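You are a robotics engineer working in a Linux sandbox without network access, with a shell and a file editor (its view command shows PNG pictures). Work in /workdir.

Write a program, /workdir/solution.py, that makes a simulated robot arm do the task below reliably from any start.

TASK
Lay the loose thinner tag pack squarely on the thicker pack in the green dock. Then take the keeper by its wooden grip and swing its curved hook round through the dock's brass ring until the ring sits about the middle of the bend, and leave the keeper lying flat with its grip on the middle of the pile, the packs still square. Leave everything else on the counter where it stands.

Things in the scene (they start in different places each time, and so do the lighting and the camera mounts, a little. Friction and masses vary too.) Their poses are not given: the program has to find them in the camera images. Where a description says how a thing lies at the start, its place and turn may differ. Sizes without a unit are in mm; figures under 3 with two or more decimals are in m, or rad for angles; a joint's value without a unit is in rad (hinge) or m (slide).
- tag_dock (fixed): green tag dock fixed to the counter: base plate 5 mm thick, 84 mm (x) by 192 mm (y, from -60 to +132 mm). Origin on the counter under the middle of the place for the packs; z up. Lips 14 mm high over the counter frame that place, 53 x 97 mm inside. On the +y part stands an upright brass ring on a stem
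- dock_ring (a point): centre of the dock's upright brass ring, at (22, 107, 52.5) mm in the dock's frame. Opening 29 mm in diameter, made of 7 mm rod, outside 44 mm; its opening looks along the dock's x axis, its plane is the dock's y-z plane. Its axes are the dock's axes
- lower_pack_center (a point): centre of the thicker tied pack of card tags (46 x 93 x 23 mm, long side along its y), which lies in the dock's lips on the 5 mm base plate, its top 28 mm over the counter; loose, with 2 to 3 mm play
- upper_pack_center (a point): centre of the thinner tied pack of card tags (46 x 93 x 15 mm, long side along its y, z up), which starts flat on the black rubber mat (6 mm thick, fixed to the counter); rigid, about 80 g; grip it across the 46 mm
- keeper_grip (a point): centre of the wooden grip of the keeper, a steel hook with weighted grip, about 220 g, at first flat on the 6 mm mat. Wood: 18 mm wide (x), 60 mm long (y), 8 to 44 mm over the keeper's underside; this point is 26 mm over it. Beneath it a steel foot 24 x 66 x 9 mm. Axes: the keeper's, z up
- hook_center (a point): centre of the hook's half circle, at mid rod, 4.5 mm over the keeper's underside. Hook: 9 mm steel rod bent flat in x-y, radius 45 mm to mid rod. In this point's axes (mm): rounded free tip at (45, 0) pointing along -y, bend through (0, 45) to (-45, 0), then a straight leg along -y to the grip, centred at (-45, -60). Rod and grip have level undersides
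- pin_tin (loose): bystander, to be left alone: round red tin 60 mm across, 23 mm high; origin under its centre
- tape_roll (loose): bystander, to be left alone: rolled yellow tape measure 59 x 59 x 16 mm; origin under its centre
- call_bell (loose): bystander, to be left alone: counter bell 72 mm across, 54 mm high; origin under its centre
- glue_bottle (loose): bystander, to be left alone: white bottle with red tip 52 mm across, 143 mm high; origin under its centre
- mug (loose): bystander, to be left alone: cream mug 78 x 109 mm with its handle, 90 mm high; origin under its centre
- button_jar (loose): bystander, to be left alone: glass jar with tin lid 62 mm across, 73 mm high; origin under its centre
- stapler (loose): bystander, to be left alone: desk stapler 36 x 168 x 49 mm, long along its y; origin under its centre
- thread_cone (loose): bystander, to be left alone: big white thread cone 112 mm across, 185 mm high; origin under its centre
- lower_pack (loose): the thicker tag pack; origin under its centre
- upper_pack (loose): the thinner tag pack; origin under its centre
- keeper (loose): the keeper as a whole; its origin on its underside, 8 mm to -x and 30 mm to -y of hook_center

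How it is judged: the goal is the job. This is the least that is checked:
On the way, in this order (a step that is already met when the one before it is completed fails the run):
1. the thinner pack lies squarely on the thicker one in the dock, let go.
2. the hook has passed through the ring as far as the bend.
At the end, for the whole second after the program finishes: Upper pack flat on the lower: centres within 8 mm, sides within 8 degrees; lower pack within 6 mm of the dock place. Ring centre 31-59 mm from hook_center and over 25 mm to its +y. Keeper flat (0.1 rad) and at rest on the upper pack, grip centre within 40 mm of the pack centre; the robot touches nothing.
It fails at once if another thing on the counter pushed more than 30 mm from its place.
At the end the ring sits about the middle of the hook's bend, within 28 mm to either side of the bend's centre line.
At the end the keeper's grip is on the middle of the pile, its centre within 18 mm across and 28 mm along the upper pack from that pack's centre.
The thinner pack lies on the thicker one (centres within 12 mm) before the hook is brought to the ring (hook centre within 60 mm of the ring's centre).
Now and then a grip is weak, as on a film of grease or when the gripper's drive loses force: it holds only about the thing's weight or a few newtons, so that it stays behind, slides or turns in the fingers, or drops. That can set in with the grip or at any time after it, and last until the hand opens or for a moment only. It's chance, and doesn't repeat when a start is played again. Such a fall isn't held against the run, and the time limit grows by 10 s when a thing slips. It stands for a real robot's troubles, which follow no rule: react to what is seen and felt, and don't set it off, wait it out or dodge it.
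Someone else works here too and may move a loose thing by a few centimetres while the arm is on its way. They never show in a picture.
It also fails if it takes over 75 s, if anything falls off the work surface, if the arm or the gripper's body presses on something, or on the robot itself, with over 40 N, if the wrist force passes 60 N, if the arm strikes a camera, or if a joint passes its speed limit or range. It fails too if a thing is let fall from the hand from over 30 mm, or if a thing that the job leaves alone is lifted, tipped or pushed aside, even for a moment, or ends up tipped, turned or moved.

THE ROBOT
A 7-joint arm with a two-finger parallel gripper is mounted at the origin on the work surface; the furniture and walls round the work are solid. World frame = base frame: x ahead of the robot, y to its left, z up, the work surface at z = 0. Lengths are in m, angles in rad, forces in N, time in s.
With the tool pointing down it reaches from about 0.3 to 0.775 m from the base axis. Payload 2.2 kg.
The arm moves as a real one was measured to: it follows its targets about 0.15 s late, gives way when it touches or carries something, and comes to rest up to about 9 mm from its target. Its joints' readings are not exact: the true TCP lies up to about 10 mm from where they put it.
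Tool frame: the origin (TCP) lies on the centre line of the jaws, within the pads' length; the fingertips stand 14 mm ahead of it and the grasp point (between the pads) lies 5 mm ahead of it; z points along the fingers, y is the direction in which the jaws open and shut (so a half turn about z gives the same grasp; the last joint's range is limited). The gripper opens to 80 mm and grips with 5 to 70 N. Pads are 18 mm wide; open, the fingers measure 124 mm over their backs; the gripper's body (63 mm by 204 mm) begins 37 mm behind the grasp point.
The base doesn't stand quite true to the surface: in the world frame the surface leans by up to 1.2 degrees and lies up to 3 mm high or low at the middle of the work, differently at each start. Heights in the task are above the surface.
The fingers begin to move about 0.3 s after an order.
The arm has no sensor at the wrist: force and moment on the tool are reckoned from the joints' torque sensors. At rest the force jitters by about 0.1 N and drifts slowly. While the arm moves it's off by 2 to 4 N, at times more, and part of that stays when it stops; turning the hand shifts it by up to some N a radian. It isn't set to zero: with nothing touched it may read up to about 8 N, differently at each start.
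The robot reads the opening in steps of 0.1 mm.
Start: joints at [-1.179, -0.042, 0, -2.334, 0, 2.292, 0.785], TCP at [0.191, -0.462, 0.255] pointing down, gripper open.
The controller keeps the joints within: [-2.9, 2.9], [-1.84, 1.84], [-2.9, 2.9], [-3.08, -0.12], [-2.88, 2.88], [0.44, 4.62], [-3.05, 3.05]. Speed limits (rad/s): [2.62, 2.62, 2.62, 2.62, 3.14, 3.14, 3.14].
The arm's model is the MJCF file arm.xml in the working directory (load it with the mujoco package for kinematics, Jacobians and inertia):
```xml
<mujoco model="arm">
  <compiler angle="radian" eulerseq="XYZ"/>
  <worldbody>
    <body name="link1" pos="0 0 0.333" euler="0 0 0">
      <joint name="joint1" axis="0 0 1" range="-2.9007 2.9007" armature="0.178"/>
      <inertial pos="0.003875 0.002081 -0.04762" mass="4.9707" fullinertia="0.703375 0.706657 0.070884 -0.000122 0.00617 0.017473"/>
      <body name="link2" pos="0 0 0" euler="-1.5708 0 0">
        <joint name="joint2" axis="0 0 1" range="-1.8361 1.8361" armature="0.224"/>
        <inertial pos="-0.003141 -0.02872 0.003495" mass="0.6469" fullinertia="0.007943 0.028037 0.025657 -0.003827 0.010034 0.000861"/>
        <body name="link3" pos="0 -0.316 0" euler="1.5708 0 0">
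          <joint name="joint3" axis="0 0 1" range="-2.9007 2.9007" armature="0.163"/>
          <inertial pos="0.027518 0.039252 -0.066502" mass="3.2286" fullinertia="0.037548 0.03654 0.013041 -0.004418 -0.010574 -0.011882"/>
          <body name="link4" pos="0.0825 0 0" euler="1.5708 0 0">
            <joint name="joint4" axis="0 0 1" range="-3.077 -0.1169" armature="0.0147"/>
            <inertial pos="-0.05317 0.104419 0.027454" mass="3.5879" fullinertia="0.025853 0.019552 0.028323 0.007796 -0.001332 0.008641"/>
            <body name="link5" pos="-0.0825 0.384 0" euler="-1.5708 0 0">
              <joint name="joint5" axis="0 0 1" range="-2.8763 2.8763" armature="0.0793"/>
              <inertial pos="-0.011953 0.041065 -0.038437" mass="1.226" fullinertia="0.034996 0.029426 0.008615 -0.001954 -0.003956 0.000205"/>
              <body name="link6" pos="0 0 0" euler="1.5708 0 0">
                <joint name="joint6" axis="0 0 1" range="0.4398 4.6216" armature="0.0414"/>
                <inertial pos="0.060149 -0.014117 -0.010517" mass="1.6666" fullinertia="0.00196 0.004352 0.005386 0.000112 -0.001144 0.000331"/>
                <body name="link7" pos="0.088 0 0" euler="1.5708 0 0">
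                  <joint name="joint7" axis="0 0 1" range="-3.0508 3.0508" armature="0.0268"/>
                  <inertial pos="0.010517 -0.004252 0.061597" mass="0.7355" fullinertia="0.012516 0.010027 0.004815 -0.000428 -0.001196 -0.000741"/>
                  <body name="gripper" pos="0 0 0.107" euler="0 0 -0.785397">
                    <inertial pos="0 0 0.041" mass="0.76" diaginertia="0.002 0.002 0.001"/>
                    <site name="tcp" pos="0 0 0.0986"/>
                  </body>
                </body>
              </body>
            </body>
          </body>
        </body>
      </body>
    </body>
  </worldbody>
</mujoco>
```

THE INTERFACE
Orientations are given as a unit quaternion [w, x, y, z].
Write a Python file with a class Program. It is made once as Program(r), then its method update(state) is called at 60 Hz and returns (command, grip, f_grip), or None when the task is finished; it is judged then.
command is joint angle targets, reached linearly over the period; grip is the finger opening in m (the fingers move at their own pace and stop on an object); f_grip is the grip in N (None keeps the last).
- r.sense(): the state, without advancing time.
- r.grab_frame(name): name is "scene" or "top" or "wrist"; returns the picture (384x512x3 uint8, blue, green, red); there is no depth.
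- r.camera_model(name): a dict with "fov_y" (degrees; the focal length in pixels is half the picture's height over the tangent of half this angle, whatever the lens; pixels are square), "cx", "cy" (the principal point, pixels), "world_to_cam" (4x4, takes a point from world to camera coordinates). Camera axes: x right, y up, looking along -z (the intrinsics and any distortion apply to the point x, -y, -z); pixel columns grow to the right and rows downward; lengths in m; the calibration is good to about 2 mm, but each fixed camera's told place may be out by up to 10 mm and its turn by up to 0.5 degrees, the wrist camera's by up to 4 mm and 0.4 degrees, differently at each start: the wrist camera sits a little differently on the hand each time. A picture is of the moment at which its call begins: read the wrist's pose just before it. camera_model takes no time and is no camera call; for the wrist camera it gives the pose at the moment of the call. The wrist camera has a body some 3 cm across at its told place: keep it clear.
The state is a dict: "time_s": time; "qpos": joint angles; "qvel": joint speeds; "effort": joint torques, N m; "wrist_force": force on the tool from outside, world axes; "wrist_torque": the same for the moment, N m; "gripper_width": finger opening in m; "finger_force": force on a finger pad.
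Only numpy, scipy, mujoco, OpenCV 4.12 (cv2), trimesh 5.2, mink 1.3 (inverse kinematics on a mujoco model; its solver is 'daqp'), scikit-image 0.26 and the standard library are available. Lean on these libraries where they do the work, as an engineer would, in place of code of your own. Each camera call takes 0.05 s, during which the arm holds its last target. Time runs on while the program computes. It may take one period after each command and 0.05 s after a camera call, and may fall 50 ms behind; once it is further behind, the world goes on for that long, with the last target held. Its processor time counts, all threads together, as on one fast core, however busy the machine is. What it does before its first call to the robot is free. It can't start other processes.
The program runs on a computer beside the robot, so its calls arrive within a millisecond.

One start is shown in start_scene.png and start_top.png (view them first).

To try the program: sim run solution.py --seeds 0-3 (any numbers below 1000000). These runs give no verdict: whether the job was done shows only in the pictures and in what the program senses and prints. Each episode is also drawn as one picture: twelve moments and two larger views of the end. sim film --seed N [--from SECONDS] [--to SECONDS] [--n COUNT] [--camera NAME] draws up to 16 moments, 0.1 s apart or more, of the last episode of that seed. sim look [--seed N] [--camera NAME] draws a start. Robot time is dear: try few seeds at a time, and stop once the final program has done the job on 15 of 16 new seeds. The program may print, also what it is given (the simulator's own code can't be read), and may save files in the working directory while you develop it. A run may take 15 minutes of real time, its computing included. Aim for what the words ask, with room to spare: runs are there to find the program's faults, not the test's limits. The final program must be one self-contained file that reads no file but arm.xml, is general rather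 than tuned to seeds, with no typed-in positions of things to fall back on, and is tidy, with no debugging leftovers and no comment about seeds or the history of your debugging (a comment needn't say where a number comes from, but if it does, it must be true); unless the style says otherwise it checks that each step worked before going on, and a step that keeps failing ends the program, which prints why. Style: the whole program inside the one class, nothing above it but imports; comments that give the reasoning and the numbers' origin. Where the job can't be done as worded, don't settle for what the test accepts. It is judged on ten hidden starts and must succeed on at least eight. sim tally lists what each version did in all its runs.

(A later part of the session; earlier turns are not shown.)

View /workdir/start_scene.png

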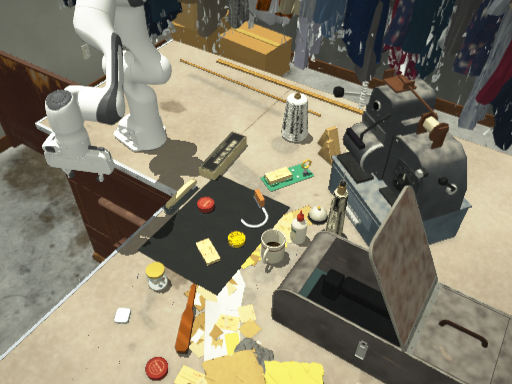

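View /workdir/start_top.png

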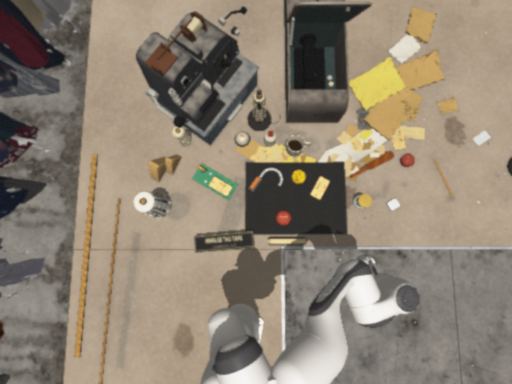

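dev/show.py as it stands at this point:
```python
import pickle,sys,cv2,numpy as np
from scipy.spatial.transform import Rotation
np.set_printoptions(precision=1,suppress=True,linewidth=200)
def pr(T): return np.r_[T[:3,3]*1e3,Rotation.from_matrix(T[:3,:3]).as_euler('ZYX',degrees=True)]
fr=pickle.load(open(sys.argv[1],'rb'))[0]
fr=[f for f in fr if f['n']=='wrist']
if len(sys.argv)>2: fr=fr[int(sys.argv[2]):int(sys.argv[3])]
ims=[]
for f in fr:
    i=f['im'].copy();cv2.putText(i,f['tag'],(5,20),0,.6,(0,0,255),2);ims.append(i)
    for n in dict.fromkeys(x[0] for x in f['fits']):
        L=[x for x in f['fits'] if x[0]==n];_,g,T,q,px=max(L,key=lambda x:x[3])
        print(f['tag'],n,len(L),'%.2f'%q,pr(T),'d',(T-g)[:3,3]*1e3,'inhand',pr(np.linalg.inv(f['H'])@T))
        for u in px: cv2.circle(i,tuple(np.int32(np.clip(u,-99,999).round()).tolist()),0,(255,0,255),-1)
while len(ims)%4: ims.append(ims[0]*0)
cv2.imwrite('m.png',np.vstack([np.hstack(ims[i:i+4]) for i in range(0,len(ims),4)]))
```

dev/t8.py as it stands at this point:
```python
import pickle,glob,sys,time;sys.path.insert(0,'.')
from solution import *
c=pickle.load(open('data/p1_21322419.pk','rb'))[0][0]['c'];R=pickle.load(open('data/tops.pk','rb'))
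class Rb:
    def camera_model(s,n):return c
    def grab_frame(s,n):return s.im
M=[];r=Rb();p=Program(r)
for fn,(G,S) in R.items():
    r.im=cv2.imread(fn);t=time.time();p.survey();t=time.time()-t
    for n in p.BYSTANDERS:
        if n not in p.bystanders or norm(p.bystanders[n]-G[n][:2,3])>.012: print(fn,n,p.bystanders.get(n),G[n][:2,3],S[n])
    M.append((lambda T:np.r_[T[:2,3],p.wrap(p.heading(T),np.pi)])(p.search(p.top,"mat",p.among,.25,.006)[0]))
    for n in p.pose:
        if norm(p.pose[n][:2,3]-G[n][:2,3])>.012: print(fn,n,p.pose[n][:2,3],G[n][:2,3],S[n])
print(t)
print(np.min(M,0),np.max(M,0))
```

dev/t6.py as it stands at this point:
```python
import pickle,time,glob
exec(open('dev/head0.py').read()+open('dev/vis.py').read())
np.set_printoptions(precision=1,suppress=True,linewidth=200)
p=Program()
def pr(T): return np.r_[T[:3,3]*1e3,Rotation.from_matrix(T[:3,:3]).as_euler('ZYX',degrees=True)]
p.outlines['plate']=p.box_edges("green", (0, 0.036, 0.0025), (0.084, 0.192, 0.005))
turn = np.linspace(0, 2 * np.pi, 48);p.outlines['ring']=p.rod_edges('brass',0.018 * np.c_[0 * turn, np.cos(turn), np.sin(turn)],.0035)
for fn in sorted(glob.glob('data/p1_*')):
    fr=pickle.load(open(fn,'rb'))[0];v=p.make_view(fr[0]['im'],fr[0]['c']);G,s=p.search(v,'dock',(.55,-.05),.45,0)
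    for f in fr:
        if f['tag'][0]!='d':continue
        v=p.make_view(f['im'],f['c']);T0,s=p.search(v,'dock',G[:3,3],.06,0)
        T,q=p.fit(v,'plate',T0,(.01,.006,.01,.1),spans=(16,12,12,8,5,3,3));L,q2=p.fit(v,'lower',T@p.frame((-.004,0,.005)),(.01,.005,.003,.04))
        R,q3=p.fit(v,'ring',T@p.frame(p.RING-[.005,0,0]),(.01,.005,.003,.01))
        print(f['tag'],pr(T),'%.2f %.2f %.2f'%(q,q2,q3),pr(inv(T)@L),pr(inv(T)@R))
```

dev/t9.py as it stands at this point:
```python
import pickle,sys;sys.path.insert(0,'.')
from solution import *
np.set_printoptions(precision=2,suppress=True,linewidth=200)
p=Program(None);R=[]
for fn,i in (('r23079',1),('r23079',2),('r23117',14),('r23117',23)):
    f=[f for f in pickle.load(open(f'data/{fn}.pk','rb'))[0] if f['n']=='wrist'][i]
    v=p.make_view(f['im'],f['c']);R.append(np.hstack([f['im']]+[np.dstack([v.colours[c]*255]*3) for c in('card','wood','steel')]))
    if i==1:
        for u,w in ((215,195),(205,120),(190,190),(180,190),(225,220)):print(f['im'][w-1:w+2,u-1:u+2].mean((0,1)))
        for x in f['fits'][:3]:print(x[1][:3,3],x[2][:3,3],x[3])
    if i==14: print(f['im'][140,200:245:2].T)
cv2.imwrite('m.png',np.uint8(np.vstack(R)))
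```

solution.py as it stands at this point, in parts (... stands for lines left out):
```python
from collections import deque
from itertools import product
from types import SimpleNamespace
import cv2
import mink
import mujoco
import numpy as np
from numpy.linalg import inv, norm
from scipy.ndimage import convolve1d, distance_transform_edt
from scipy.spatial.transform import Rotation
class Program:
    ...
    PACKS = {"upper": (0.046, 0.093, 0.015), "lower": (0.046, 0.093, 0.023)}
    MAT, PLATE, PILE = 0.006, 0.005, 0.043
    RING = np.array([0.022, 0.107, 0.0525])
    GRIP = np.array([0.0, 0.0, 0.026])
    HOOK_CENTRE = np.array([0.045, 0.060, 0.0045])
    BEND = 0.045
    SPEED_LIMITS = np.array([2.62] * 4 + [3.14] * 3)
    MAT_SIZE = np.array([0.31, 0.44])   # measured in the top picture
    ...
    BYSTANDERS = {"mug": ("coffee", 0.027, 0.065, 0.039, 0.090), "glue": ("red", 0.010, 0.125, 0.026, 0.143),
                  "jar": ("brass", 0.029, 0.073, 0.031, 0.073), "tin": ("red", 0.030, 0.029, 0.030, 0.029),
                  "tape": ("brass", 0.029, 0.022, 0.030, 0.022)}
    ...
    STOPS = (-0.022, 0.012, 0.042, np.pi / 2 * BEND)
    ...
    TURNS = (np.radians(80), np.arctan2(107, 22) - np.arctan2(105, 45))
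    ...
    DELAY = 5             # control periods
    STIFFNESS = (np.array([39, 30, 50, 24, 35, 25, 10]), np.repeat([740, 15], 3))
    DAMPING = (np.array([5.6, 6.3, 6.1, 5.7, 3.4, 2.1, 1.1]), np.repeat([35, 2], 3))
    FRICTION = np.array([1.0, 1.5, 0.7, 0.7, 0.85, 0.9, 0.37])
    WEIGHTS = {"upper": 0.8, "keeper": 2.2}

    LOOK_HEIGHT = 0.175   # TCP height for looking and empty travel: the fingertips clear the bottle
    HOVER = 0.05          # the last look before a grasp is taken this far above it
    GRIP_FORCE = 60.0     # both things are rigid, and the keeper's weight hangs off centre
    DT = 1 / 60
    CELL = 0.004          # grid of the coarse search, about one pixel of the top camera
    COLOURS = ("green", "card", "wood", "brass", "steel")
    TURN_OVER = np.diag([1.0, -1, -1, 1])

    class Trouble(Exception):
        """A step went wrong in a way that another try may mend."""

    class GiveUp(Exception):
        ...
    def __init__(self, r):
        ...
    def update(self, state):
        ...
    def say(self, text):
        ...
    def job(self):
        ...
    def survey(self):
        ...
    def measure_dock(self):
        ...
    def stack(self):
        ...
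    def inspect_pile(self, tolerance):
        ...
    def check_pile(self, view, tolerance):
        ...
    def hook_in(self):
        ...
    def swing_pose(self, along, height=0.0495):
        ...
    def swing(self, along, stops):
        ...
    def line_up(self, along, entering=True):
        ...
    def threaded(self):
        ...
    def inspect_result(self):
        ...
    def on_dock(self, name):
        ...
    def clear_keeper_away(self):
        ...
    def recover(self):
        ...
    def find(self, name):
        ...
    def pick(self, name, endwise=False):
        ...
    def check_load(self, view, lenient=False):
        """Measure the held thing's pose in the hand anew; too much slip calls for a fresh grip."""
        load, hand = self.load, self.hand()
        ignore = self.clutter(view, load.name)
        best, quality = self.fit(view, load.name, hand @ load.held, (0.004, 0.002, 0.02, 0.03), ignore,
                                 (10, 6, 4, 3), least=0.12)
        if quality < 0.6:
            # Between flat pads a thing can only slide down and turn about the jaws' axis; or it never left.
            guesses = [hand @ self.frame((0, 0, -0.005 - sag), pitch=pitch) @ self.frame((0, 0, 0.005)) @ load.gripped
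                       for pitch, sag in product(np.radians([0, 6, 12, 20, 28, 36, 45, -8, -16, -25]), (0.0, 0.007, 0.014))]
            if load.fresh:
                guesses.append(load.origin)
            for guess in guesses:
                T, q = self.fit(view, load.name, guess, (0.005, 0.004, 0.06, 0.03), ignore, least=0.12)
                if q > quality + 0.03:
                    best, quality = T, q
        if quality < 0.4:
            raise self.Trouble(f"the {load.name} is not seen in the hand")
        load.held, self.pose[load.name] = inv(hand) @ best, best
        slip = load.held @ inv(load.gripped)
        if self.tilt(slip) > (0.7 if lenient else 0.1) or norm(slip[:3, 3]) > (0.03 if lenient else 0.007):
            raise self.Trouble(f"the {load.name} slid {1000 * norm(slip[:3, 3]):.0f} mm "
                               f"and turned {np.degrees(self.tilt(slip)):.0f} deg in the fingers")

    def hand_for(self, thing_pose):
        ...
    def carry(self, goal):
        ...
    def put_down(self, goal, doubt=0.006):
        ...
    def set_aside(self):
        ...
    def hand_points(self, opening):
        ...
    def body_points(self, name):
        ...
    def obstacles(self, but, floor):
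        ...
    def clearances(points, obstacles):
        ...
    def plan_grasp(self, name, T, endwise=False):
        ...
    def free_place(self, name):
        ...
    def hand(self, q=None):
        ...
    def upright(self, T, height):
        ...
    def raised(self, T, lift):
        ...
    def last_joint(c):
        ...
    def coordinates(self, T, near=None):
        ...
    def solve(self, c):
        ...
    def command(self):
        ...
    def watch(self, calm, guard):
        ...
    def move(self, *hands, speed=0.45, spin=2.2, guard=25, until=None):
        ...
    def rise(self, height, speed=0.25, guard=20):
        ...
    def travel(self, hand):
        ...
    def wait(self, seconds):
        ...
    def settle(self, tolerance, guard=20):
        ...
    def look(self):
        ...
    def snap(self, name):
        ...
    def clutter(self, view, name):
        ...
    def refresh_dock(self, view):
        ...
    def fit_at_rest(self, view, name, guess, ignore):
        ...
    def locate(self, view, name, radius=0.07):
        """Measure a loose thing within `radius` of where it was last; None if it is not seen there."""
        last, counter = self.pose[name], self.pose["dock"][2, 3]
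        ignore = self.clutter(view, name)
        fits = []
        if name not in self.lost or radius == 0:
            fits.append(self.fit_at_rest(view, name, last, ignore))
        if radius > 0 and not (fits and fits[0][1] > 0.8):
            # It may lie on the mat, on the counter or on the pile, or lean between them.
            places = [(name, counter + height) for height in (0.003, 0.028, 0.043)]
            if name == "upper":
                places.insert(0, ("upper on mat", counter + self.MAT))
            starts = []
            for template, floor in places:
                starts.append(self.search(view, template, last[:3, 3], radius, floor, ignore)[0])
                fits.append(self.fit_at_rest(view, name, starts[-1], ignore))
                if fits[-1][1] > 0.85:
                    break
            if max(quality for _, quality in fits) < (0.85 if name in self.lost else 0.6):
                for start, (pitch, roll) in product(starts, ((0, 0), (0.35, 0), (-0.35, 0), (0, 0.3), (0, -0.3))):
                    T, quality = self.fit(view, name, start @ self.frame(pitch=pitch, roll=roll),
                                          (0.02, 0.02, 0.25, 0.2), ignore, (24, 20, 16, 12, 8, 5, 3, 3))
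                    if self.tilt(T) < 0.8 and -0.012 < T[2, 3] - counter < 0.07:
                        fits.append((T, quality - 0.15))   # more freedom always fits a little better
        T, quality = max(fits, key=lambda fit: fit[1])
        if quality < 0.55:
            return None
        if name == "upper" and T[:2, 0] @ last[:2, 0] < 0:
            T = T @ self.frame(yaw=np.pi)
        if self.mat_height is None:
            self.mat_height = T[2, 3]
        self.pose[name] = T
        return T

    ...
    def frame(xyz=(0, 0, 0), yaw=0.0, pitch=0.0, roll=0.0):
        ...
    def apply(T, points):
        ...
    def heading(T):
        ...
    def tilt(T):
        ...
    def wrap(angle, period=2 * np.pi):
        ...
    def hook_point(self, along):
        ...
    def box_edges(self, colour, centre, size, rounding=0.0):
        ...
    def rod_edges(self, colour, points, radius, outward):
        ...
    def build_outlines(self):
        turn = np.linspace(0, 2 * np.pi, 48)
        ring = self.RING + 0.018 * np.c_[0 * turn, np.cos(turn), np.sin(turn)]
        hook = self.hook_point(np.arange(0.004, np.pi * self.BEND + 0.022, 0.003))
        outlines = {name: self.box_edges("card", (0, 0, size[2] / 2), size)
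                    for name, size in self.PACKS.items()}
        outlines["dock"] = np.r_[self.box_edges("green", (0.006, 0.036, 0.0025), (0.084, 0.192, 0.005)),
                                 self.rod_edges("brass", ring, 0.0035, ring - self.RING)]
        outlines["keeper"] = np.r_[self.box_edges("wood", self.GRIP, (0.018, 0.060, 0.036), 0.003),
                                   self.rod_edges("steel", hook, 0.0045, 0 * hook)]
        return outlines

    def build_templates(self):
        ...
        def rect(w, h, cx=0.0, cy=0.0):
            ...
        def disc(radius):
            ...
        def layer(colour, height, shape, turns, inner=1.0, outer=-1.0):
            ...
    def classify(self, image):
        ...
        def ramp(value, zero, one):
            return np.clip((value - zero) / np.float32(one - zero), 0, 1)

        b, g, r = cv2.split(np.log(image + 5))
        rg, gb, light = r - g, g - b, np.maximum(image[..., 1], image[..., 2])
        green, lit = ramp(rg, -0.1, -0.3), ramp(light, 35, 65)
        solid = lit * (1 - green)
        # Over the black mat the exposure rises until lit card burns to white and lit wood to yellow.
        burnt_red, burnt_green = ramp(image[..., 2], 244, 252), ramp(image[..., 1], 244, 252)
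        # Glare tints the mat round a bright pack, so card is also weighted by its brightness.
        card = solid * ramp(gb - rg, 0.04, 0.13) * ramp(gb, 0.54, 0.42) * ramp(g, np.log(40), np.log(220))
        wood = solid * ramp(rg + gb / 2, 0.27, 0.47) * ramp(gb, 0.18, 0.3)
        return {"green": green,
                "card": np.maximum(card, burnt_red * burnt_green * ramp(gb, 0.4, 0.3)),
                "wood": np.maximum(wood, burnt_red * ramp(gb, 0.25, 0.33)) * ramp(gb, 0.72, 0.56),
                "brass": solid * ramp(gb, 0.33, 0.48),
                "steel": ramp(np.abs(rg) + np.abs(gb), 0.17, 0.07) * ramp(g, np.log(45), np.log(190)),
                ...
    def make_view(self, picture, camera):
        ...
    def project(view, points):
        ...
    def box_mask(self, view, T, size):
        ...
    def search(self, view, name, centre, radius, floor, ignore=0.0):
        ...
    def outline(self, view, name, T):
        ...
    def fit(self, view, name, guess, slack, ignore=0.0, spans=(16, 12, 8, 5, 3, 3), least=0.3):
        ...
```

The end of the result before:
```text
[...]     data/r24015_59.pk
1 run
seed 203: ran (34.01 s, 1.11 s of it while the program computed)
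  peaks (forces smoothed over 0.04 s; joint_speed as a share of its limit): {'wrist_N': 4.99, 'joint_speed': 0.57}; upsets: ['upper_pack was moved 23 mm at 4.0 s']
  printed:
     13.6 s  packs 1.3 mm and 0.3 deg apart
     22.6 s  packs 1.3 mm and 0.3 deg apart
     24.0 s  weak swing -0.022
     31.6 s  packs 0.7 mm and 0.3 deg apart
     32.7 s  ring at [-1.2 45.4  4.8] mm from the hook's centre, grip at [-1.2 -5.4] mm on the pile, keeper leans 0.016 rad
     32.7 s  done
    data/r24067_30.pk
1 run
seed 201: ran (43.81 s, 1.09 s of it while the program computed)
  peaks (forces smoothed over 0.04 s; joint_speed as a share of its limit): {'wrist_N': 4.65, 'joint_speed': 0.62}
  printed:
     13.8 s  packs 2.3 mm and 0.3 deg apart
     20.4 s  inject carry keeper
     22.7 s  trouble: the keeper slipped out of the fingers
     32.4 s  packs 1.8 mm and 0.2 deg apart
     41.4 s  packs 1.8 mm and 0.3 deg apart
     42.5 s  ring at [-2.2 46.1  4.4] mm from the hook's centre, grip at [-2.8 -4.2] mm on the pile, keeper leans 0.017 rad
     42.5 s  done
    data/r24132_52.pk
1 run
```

```bash
cd /workdir; python dev/show.py data/r24015_59.pk 12 32 | cut -c1-170
```

View /workdir/m.png

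```text
line_up 24.4 keeper 1 1.00 [542.7 140.   50.9 107.8   0.3  -0.1] d [-0. -0. -0.] inhand [-16.6   1.6 -31.  -89.5  -0.3  -0.2]
line_up 24.4 dock 1 0.75 [509.9 109.5   1.4  28.    0.1  -0.4] d [-0.5  0.7  0.3] inhand [  23.8   20.6  -80.7 -169.3    0.     0.1]
line_up 25.8 keeper 1 0.94 [560.8 135.5  49.2  96.2   0.5   0.1] d [-0.  0.  0.] inhand [-16.6   1.6 -30.9 -89.5  -0.2  -0.2]
line_up 25.8 dock 1 0.72 [509.6 108.2   1.   28.1   0.2  -0.5] d [-0.4 -1.2 -0.4] inhand [  36.8   23.   -79.7 -157.6   -0.3    0. ]
line_up 27.4 keeper 1 0.79 [540.4 108.   50.8  69.5   1.3  -1.1] d [-0.7 -2.6 -1.9] inhand [-16.9   4.3 -32.9 -87.4   0.6  -0.7]
line_up 27.4 dock 1 0.68 [508.  106.8   0.8  28.    0.3  -0.6] d [-1.6 -1.4 -0.2] inhand [  12.7   17.5  -83.  -128.9   -0.1    0.2]
line_up 29.0 keeper 1 0.79 [507.6  99.1  48.9  41.6   1.3  -1.3] d [-2.  -2.2 -2.2] inhand [-17.    4.5 -33.3 -87.4   0.7  -0.9]
line_up 29.0 dock 1 0.72 [506.2 106.2   0.5  28.1   0.1  -0.5] d [-1.8 -0.6 -0.2] inhand [ -10.3    0.6  -81.6 -100.9   -0.5   -0. ]
inspect_pile 33.3 dock 1 0.67 [505.2 104.5   0.2  28.    0.1  -0.5] d [-0.9 -1.7 -0.3] inhand [  49.   -14.5 -135.8  -90.3    0.3   -0.7]
inspect_pile 33.3 upper 2 0.88 [428.5  96.   -1.7  34.1  -0.    0. ] d [-8.6  4.1 -7.9] inhand [  77.9   57.2 -137.6  -84.1    0.2   -0.1]
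find 35.5 keeper 1 0.84 [495.1  93.8  38.3  37.6  -0.5  -1.1] d [-14.   -8.6 -11.9] inhand [ -15.3   18.2 -136.8  -91.4   -0.6   -1.1]
pick 36.2 keeper 1 0.84 [494.2  95.7  39.5  37.6  -1.1  -1.2] d [-0.8  1.9  1.2] inhand [-13.6   0.2 -79.8 -90.3  -0.7   0.1]
pick 37.6 keeper 1 0.85 [494.   96.8  39.7  37.7  -1.7  -1.3] d [-0.3  1.1  0.2] inhand [-14.6   1.  -29.9 -90.   -0.6  -0.1]
pick 38.7 keeper 1 0.92 [496.4  97.5  41.4  38.2  -2.2  -1.7] d [ 2.1  0.5 -0.8] inhand [-15.4  -0.5 -31.1 -89.2  -1.   -0.5]
line_up 38.8 keeper 1 0.93 [497.1  97.5  40.9  38.8  -2.8  -1.9] d [ 0.7  0.  -0.5] inhand [-15.8  -1.  -31.6 -88.6  -1.6  -0.7]
line_up 38.8 dock 1 0.83 [506.1 106.9   1.   28.    0.2  -0.4] d [0.9 2.4 0.8] inhand [-13.1 -13.  -71.7 -99.4   1.6   0.5]
line_up 39.7 keeper 1 0.90 [515.9 103.1  50.7  47.3  -0.1  -0.3] d [ 0.6  0.1 -0.3] inhand [-16.1  -1.6 -31.8 -88.2  -1.9  -0.8]
line_up 39.7 dock 1 0.88 [506.8 106.2   0.6  28.1   0.1  -0.4] d [ 0.7 -0.7 -0.4] inhand [  -7.9    1.   -82.  -107.4   -1.8   -0.3]
line_up 41.0 keeper 1 0.92 [537.7 108.9  49.9  67.9  -0.3  -0.5] d [ 0.4  0.2 -0.3] inhand [-16.1  -1.4 -31.9 -88.3  -2.2  -0.9]
line_up 41.0 dock 1 0.87 [508.1 106.6   0.8  28.1   0.2  -0.5] d [1.3 0.4 0.2] inhand [   9.7   11.   -81.6 -128.1   -1.6    0.4]
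line_up 42.6 keeper 1 0.95 [558.7 132.3  49.8  96.9  -0.3  -0.3] d [ 0.2  0.4 -0.3] inhand [-16.1  -1.5 -31.9 -88.2  -2.4  -1. ]
line_up 42.6 dock 1 0.61 [509.6 108.    1.   28.    0.2  -0.6] d [1.5 1.4 0.2] inhand [  34.5   16.6  -82.  -157.1   -1.2    1.1]
line_up 44.0 keeper 1 0.98 [542.9 140.9  48.7 108.6   0.    0.3] d [ 0.2  0.6 -0.3] inhand [-16.2  -1.6 -31.8 -88.2  -2.2  -0.7]
line_up 44.0 dock 1 0.75 [509.9 109.3   1.5  28.    0.4  -0.5] d [0.3 1.3 0.5] inhand [  23.7   17.3  -80.5 -168.8   -1.1    1.5]
find 51.8 upper 1 1.00 [431.3  96.   -1.4  34.4   0.    0.1] d [2.8 0.  0.3] inhand [  -1.9   -2.6 -176.2  -89.8    0.     0.1]
pick 52.7 upper 1 1.00 [430.1  99.    0.4  34.5   0.    0.1] d [-1.2  3.1  1.8] inhand [ -5.7  -0.9 -67.4 -90.1   0.    0. ]
pick 54.3 upper 1 1.00 [429.5  99.5   0.1  34.4  -0.    0.1] d [-0.6  0.5 -0.3] inhand [ -7.9  -0.4 -21.3 -90.   -0.    0. ]
pick 55.6 upper 1 1.00 [428.   98.4  18.9  34.3  -0.2   0.1] d [-1.9 -1.2  0.1] inhand [ -7.7   2.4 -21.3 -90.   -0.1  -0. ]
stack 56.9 upper 1 1.00 [509.3 109.5  72.8  28.2   0.4  -0.5] d [-0.1  0.1 -0. ] inhand [ -7.6   2.4 -21.3 -89.9  -0.1  -0.1]
stack 56.9 dock 1 0.81 [505.8 105.7   0.4  28.2  -0.2  -0.5] d [-4.  -3.6 -1. ] inhand [ -8.8   6.6 -93.7 -90.   -0.7  -0.1]
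inspect_pile 60.7 dock 1 0.84 [505.2 104.6  -0.   28.   -0.2  -0.5] d [-0.6 -1.1 -0.5] inhand [  49.2  -17.3 -135.6  -90.4   -0.2   -0.4]
inspect_pile 60.7 upper 1 0.96 [505.2 103.8  27.3  28.3  -0.2  -0.5] d [-0.2 -1.2 -0.4] inhand [  48.5  -16.9 -108.3  -90.1   -0.2   -0.4]
```

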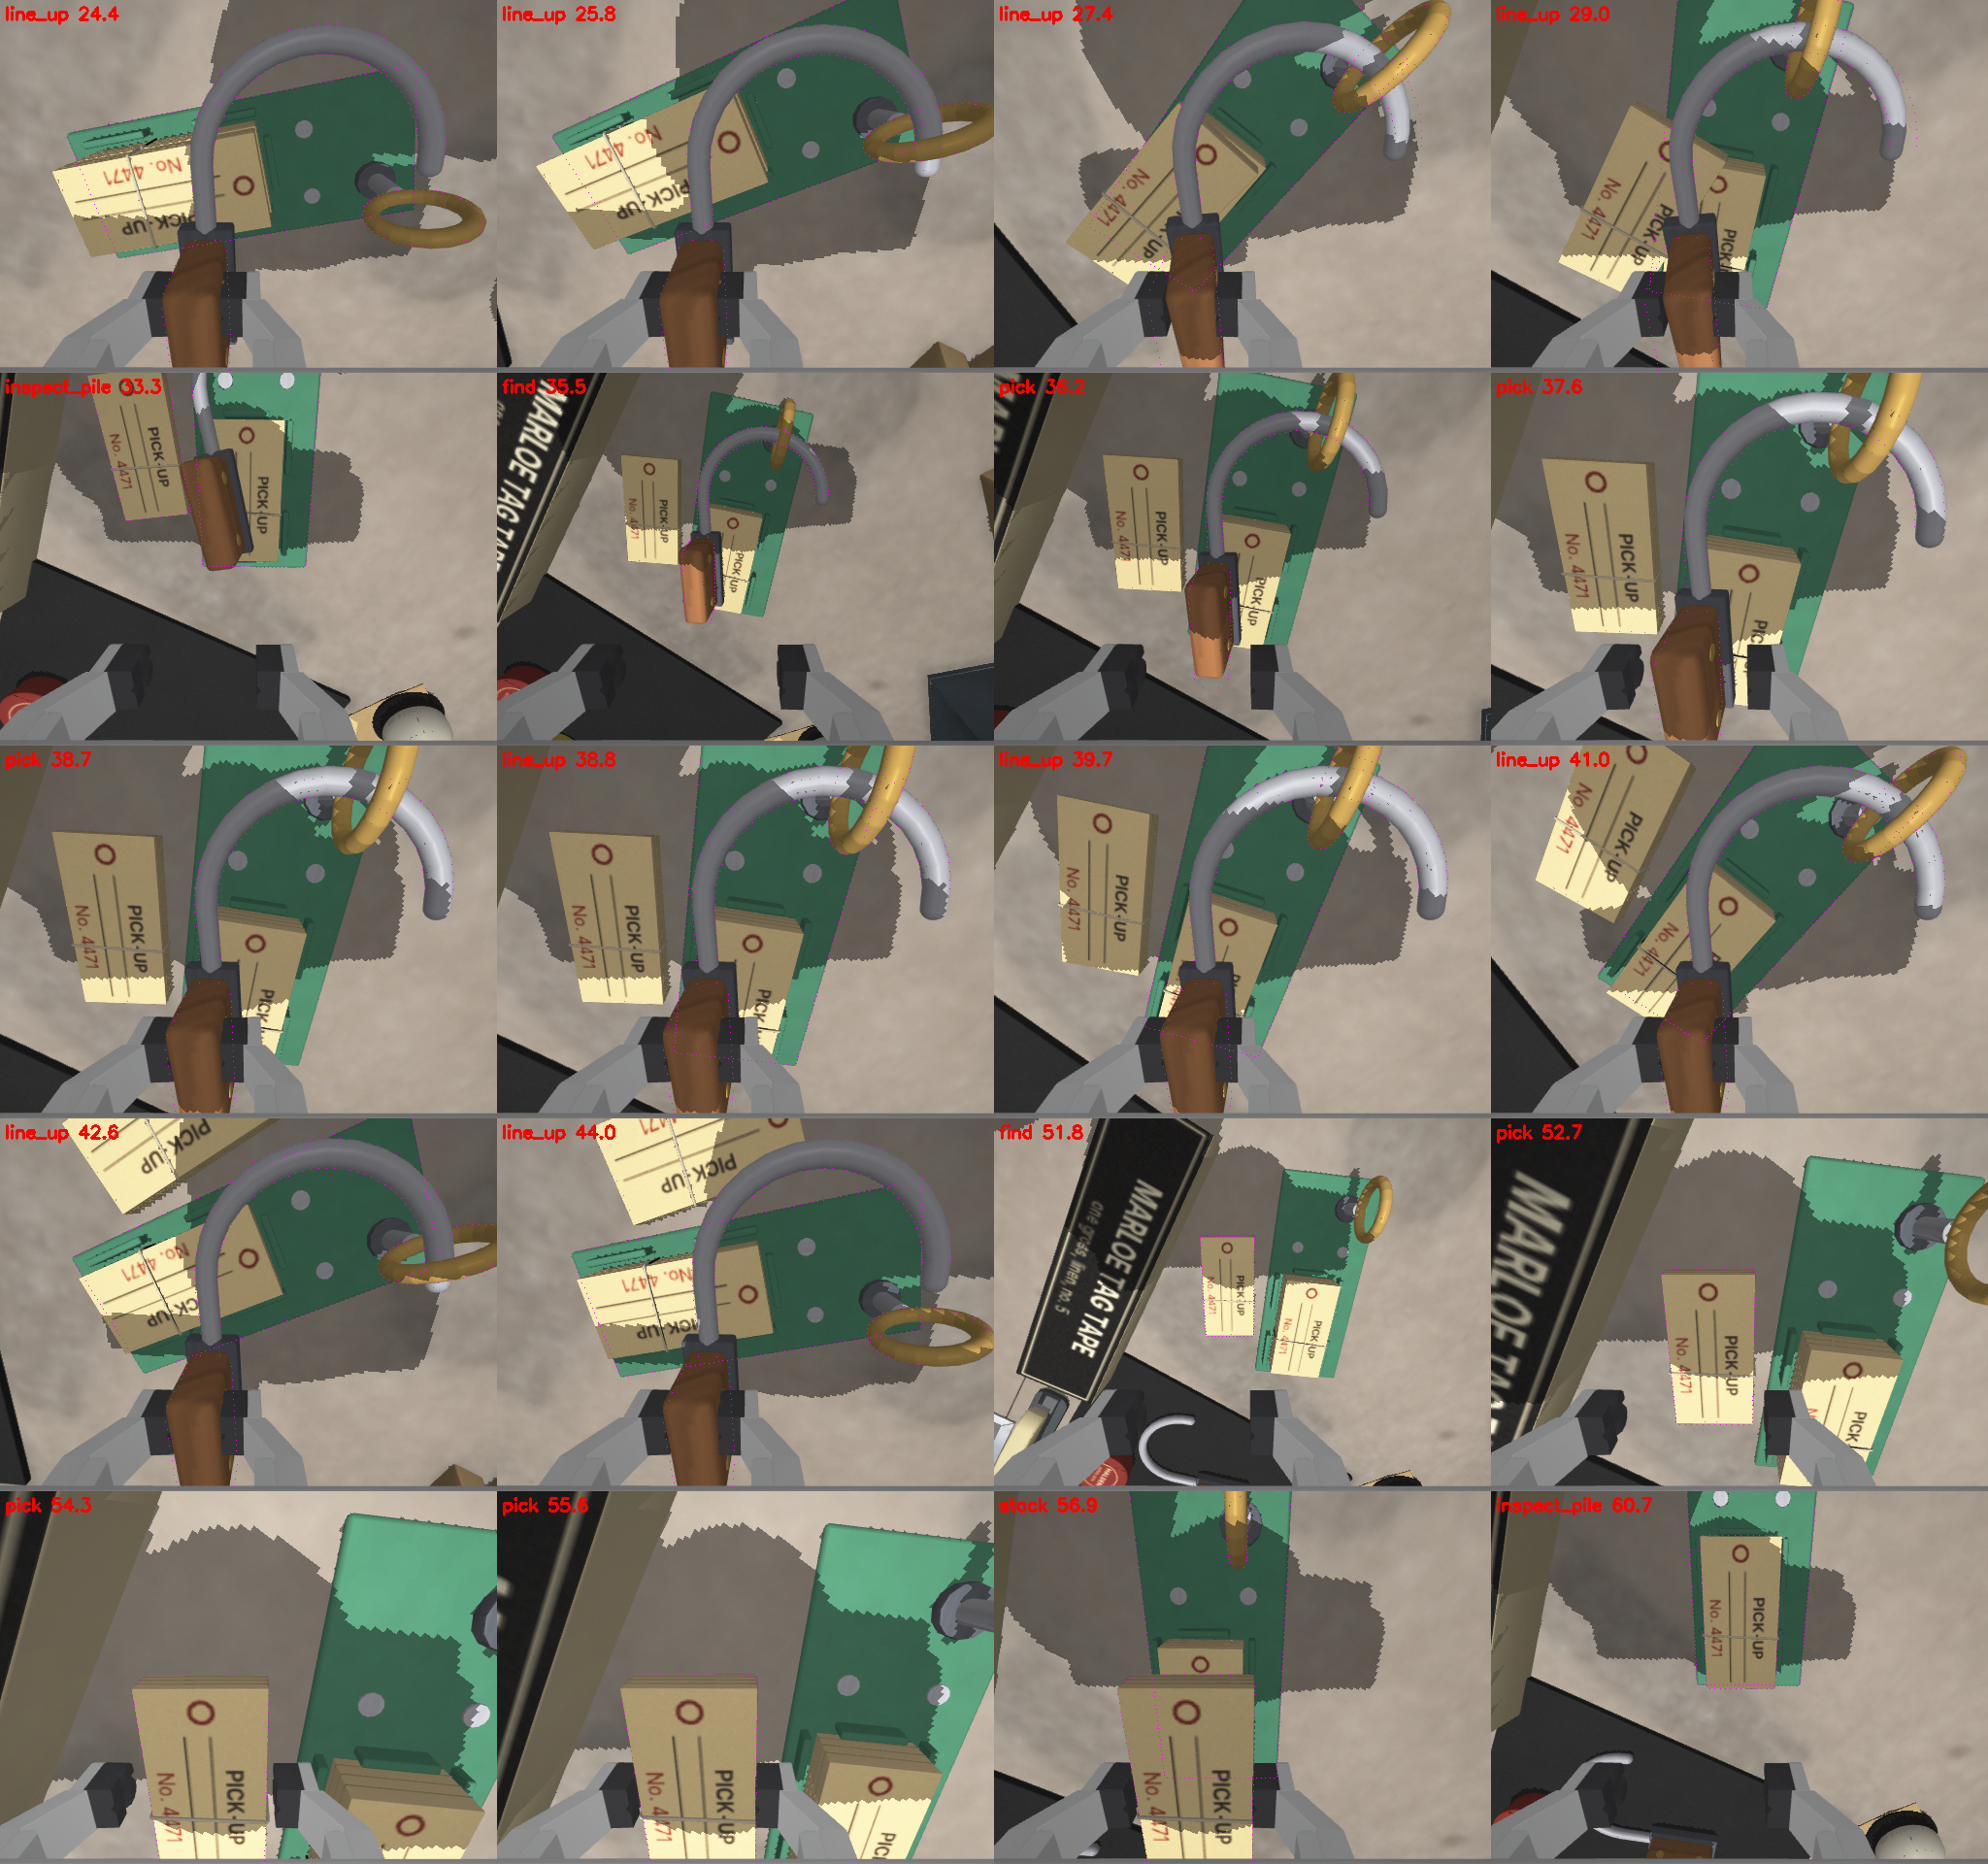

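```bash
cd /workdir; python - <<'E'
exec(open('dev/ed.py').read())
s=open('dev/vis.py').read()
s=rep(s,'''                                   self.rod_edges("steel", hook, 0.0045, 0 * hook)]''','''                                   self.rod_edges("steel", hook, 0.0045, 0 * hook),
                                   self.rod_edges("steel", self.hook_point(0.0) + 0.001 * fan, 0.0035, fan)]''')
s=rep(s,'''        outlines = {name''','''        fan = np.array([(np.sin(a), -np.cos(a), 0) for a in np.linspace(-0.8, 0.8, 7)])   # round the tip
        outlines = {name''')
open('dev/vis.py','w').write(s)
s=open('dev/head.py').read()
s=rep(s,'        if quality < 0.6:\n            # Between','        if quality < self.GOOD_FIT[load.name]:\n            # Between')
s=cut(s,'            for guess in guesses:','        if quality < 0.4:','''            # The camera tells a turn from a slide only faintly, so a slip must fit clearly better.
            needed = quality + 0.07
            for guess in guesses:
                T, q = self.fit(view, load.name, guess, (0.005, 0.004, 0.06, 0.02), ignore, least=0.12)
                if q > needed and (inv(hand) @ T @ inv(load.gripped))[2, 3] < 0.003:
                    best, quality, needed = T, q, q
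''')
s=rep(s,'''    DT = 1 / 60
''','''    # Share of the outline on edges above which no other pose is tried; the packs' ragged
    # edges and plain shape make their share the less telling.
    GOOD_FIT = {"upper": 0.75, "keeper": 0.9}
    DT = 1 / 60
''')
s=rep(s,'fits[0][1] > 0.8)','fits[0][1] > max(self.GOOD_FIT[name], 0.8))')
s=rep(s,'if fits[-1][1] > 0.85:','if fits[-1][1] > 0.9:')
s=rep(s,'< (0.85 if name in self.lost else 0.6):','< (0.6 if name == "upper" and self.stacked else 0.9):')
s=rep(s,'''                        fits.append((T, quality - 0.15))   # more freedom always fits a little better''','''                        # More freedom always fits a little better.
                        fits.append((T, quality - (0.12 if name == "upper" else 0.05)))''')
open('dev/head.py','w').write(s)
E
cat dev/head.py dev/vis.py > solution.py
cat > dev/t14.py <<'E'
import pickle,sys,glob,time;sys.path.insert(0,'.')
from solution import *
p=Program(None);p.state={'time_s':0};p.mat_height=0
for fn in sys.argv[1:]:
  o=[];p.load=None;p.stacked=False
  for f in pickle.load(open(fn,'rb'))[0]:
    if f['n']!='wrist':continue
    v=p.make_view(f['im'],f['c']);H=f['H'];p.hand=lambda:H
    for side in (-1,1): v.hidden+=p.box_mask(v,H@p.frame((0,side*(f['w']/2+.012),-.018)),(.028,.032,.05))
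    v.hidden+=p.box_mask(v,H@p.frame((0,0,.032)),(.071,.2,.01));v.hidden=np.minimum(v.hidden,1);B={n:[x for x in f['fits'] if x[0]==n][0] for n in {x[0] for x in f['fits']}}
    if f['tag'][:4]=='meas':p.pose.update({n:B[n][2] for n in B});p.pose['keeper']=np.eye(4)
    n='keeper' if abs(f['w']-.0177)<.001 or abs(f['w']-.0597)<.001 else 'upper' if abs(f['w']-.0454)<.0005 else None
    if n not in B:
        p.load=None
        if 'keeper' in B:
            p.pose['keeper']=B['keeper'][1];T=p.locate(v,'keeper')
            if T is None or p.tilt(T)>.05:o.append('[%s rest %s]'%(f['tag'],T is not None and round(np.degrees(p.tilt(T)))))
        continue
    if not p.load: h=inv(H)@B[n][1];p.load=SimpleNamespace(name=n,held=h,gripped=h,fresh=False)
    q=p.fit(v,n,H@p.load.held,(.004,.002,.02,.03),p.clutter(v,n),(10,6,4,3),least=.12)[1]
    try:p.check_load(v,True)
    except p.Trouble as e:o.append(str(e))
    S=p.load.held@inv(p.load.gripped);d=norm(S[:3,3])*1e3;a=np.degrees(p.tilt(S))
    o.append('%s%.2f'%(n[0],q)+('(%s z%.0f d%.0f a%.0f)'%(f['tag'],S[2,3]*1e3,d,a) if d>3 or a>2.5 else ''))
  print(fn,' '.join(o))
E
python dev/t14.py data/r23*.pk data/r24*.pk
```

```text
data/r23034.pk 
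data/r23040.pk u1.00 u1.00 k1.00 k0.95 k1.00 k0.95 k0.89 k0.93
data/r23079.pk 
data/r23097.pk u1.00 u1.00 k1.00 k0.85 k1.00 k0.96 k0.91 k0.96
data/r23116.pk u1.00 u1.00 k0.98 k1.00 k0.86 k1.00 k0.97 k0.94 k0.94
data/r23117.pk u1.00 u1.00 k1.00 k0.87 k0.90 k0.84 k0.81 k1.00 k0.85 k0.88 k0.82 k0.80 k0.79(hook_in 49.8 z-2 d4 a8)
data/r23429.pk u1.00 u1.00 k1.00 k0.58 k0.76 k0.95 k0.85 k0.82
data/r23437.pk u1.00(pick 8.0 z0 d4 a0) u1.00(stack 10.0 z0 d4 a0) k1.00 k0.99 k1.00 k0.95 k0.94 k0.92
data/r23439.pk u1.00 u1.00 k1.00 k1.00 k0.93 k0.99 k0.96 k0.91 k0.88
data/r23461.pk u1.00 u1.00 k1.00 k1.00 k0.92 k1.00 k0.96 k0.91 k0.95
data/r23498.pk u1.00 u1.00 k1.00 k0.89 k0.96 k0.94 k0.93 k0.95 k0.94
data/r23507.pk u1.00 u1.00 k1.00 k1.00 k1.00 k0.97 k0.93 k0.95
data/r23524.pk u1.00 u1.00 k1.00 k0.73 k0.83 k0.94 k0.94 k0.94 k0.92 u0.65(pick 51.4 z-7 d7 a1) u0.60(stack 52.4 z2 d3 a15) k1.00 k0.82 k0.98 k0.95 k0.94 k0.94
data/r23529.pk u1.00 u1.00 k1.00 k1.00 k1.00 k0.96 k0.93 k0.95 k0.95 u1.00 u1.00 k1.00 k0.98 k1.00
data/r23791.pk u1.00 u1.00 u1.00 k0.93(pick 27.3 z-10 d11 a5) k1.00 k1.00 [find 41.0 rest False] [find 42.0 rest False] [find 43.0 rest False]
data/r24015_59.pk u1.00 u1.00 k1.00 k0.90 k0.97 k0.94 [line_up 29.0 rest 12] [find 35.5 rest 7] [pick 36.2 rest 7] [pick 37.6 rest 9] k0.91 k0.91 k0.92 k0.94 k0.97(line_up 42.6 z-3 d3 a3) k0.97(line_up 44.0 z-3 d4 a3) u1.00 u1.00 k1.00 k0.90 k0.96 k0.94 k0.93 k0.96
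data/r24067_30.pk u1.00 u1.00 k1.00 k1.00 k1.00 k0.97 k0.94 k0.95
data/r24132_52.pk u1.00 u1.00 k1.00 k1.00 k0.84 k0.97 k0.96 k0.94 k0.93
```

```bash
cd /workdir; sed -i "s/abs(f\['w'\]-.0177)<.001/abs(f['w']-.0177)<.004/" dev/t14.py; python dev/t14.py data/r24015_59.pk; cat > dev/t9.py <<'E'
import pickle,sys;sys.path.insert(0,'.')
from solution import *
np.set_printoptions(precision=2,suppress=True,linewidth=200)
p=Program(None);R=[]
for fn,t in (('r23429','hook_in 22.1'),('r23524','hook_in 24.3'),('r23117','hook_in 49.8')):
    f=[f for f in pickle.load(open(f'data/{fn}.pk','rb'))[0] if f['tag']==t][0]
    v=p.make_view(f['im'],f['c']);R.append(np.hstack([f['im']]+[np.dstack([v.colours[c]*255]*3) for c in('wood','steel')]))
    for u,w in ((100,40),(450,300),(300,45),(445,150),(480,150)):print(f['im'][w-1:w+2,u-1:u+2].mean((0,1)))
cv2.imwrite('m.png',np.uint8(np.vstack(R)))
E
python dev/t9.py
```

View /workdir/m.png

```text
data/r24015_59.pk u1.00 u1.00 k1.00 k0.90 k0.97 k0.94 k0.73(line_up 27.4 z-9 d9 a10) k0.93(line_up 29.0 z-9 d9 a11) [find 35.5 rest 7] [pick 36.2 rest 7] [pick 37.6 rest 9] k0.91 k0.91 k0.92 k0.94 k0.97(line_up 42.6 z-3 d3 a3) k0.97(line_up 44.0 z-3 d4 a3) u1.00 u1.00 k1.00 k0.90 k0.96 k0.94 k0.93 k0.96
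[87.89 92.67 95.67]
[158.56 171.   180.22]
[120.22 119.44 115.78]
[94.67 94.67 92.22]
[171.   185.22 193.  ]
[132.78 142.67 151.  ]
[144.22 157.44 168.33]
[ 91.11  97.44 103.56]
[154.   166.78 177.89]
[148.   160.22 173.11]
[115.11 126.44 135.89]
[112.33 122.89 133.11]
[182.67 178.33 177.56]
[104.11 101.78 101.89]
[116.56 127.   137.33]
```

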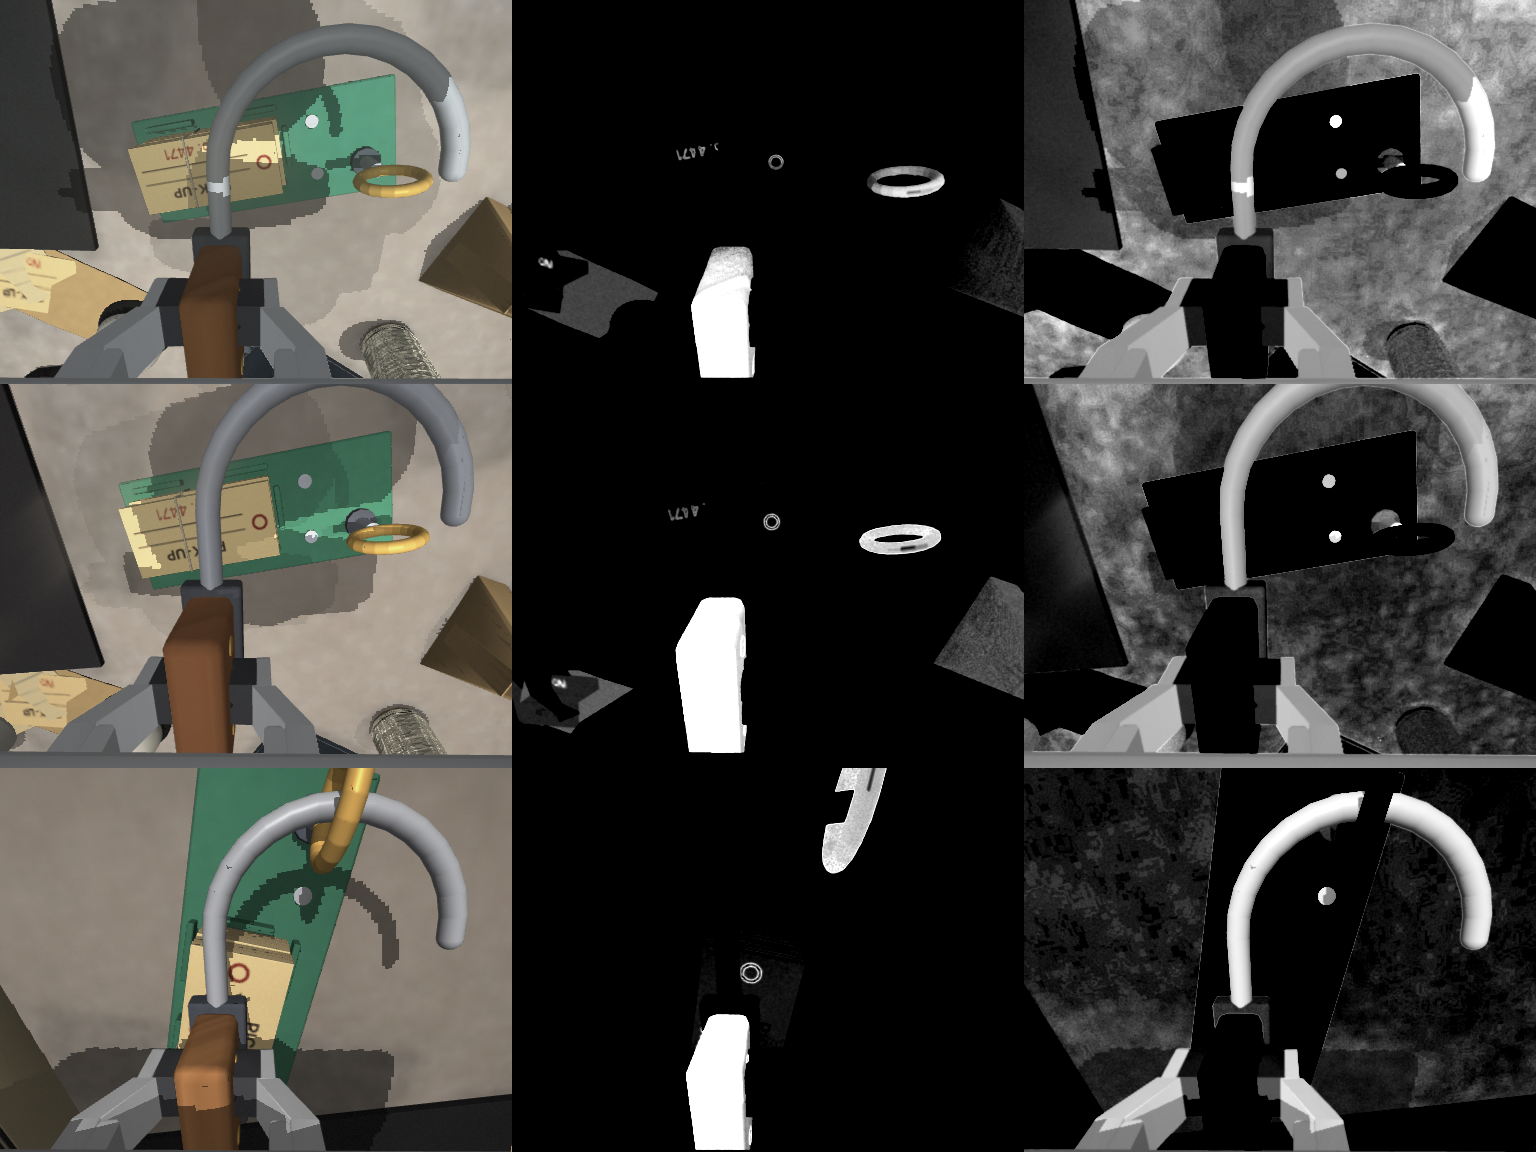

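```bash
cd /workdir; python - <<'E'
exec(open('dev/ed.py').read())
s=open('dev/vis.py').read()
s=rep(s,'"steel": ramp(np.abs(rg) + np.abs(gb), 0.17, 0.07) * ramp(g, np.log(45), np.log(190)),','"steel": ramp(rg + gb, 0.14, 0.01) * ramp(rg, -0.14, -0.07) * ramp(g, np.log(42), np.log(180)),')
open('dev/vis.py','w').write(s)
E
cat dev/head.py dev/vis.py > solution.py; python dev/t14.py data/r23[01]*.pk data/r234*.pk data/r235*.pk data/r24*.pk; python dev/t8.py; sed -i 's/^print(t)/print(t)\nprint(min(p.search(p.make_view(cv2.imread(f),c),"keeper",(.55,0),.45,.006)[1] for f in R))/' dev/t8.py; python dev/t8.py | tail -2
```

```text
data/r23034.pk 
data/r23040.pk u1.00 u1.00 k1.00 k1.00 k1.00 k0.95 k0.90 k0.93
data/r23079.pk 
data/r23097.pk u1.00 u1.00 k1.00 k0.94 k1.00 k0.96 k0.92 k0.96
data/r23116.pk u1.00 u1.00 k0.98 k1.00 k1.00 k0.99 k0.97 k0.93 k0.94
data/r23117.pk u1.00 u1.00 k1.00 k1.00 k0.97 k0.96 k0.89 k1.00 k1.00 k0.98 k0.96 k0.88 k0.94
data/r23429.pk u1.00 u1.00 k1.00 k0.99 k1.00 k0.95 k0.93 k0.95
data/r23437.pk u1.00(pick 8.0 z0 d4 a0) u1.00(stack 10.0 z0 d4 a0) k1.00 k1.00 k1.00 k0.95 k0.94 k0.94
data/r23439.pk u1.00 u1.00 k1.00 k1.00 k1.00 k1.00 k0.96 k0.93 k0.95
data/r23461.pk u1.00 u1.00 k1.00 k1.00 k1.00 k1.00 k0.96 k0.91 k0.95
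data/r23498.pk u1.00 u1.00 k1.00 k1.00 k1.00 k0.95 k0.93 k0.95 k0.94
data/r23507.pk u1.00 u1.00 k1.00 k1.00 k1.00 k0.97 k0.93 k0.95
data/r23524.pk u1.00 u1.00 k1.00 k1.00 k1.00 k0.95 k0.94 k0.94 k0.94 u0.65(pick 51.4 z-7 d7 a1) u0.60(stack 52.4 z2 d3 a15) k1.00 k1.00 k1.00 k0.95 k0.94 k0.95
data/r23529.pk u1.00 u1.00 k1.00 k1.00 k1.00 k0.96 k0.93 k0.95 k0.95 u1.00 u1.00 k1.00 k1.00 k1.00
data/r24015_59.pk u1.00 u1.00 k1.00 k1.00 k1.00 k0.95 k0.75(line_up 27.4 z-8 d8 a10) k0.92(line_up 29.0 z-8 d9 a11) [find 35.5 rest 7] [pick 36.2 rest 7] [pick 37.6 rest 9] k0.91 k0.91 k0.92 k0.93 k0.97(line_up 42.6 z-3 d3 a3) k1.00(line_up 44.0 z-3 d3 a3) u1.00 u1.00 k1.00 k1.00 k1.00 k0.95 k0.93 k0.96
data/r24067_30.pk u1.00 u1.00 k1.00 k1.00 k1.00 k0.97 k0.94 k0.95
data/r24132_52.pk u1.00 u1.00 k1.00 k1.00 k1.00 k1.00 k0.96 k0.94 k0.95
1.003983736038208
[ 0.462 -0.254  0.   ] [ 0.512 -0.21   0.   ]
0.58734435
[ 0.462 -0.254  0.   ] [ 0.512 -0.21   0.   ]
```

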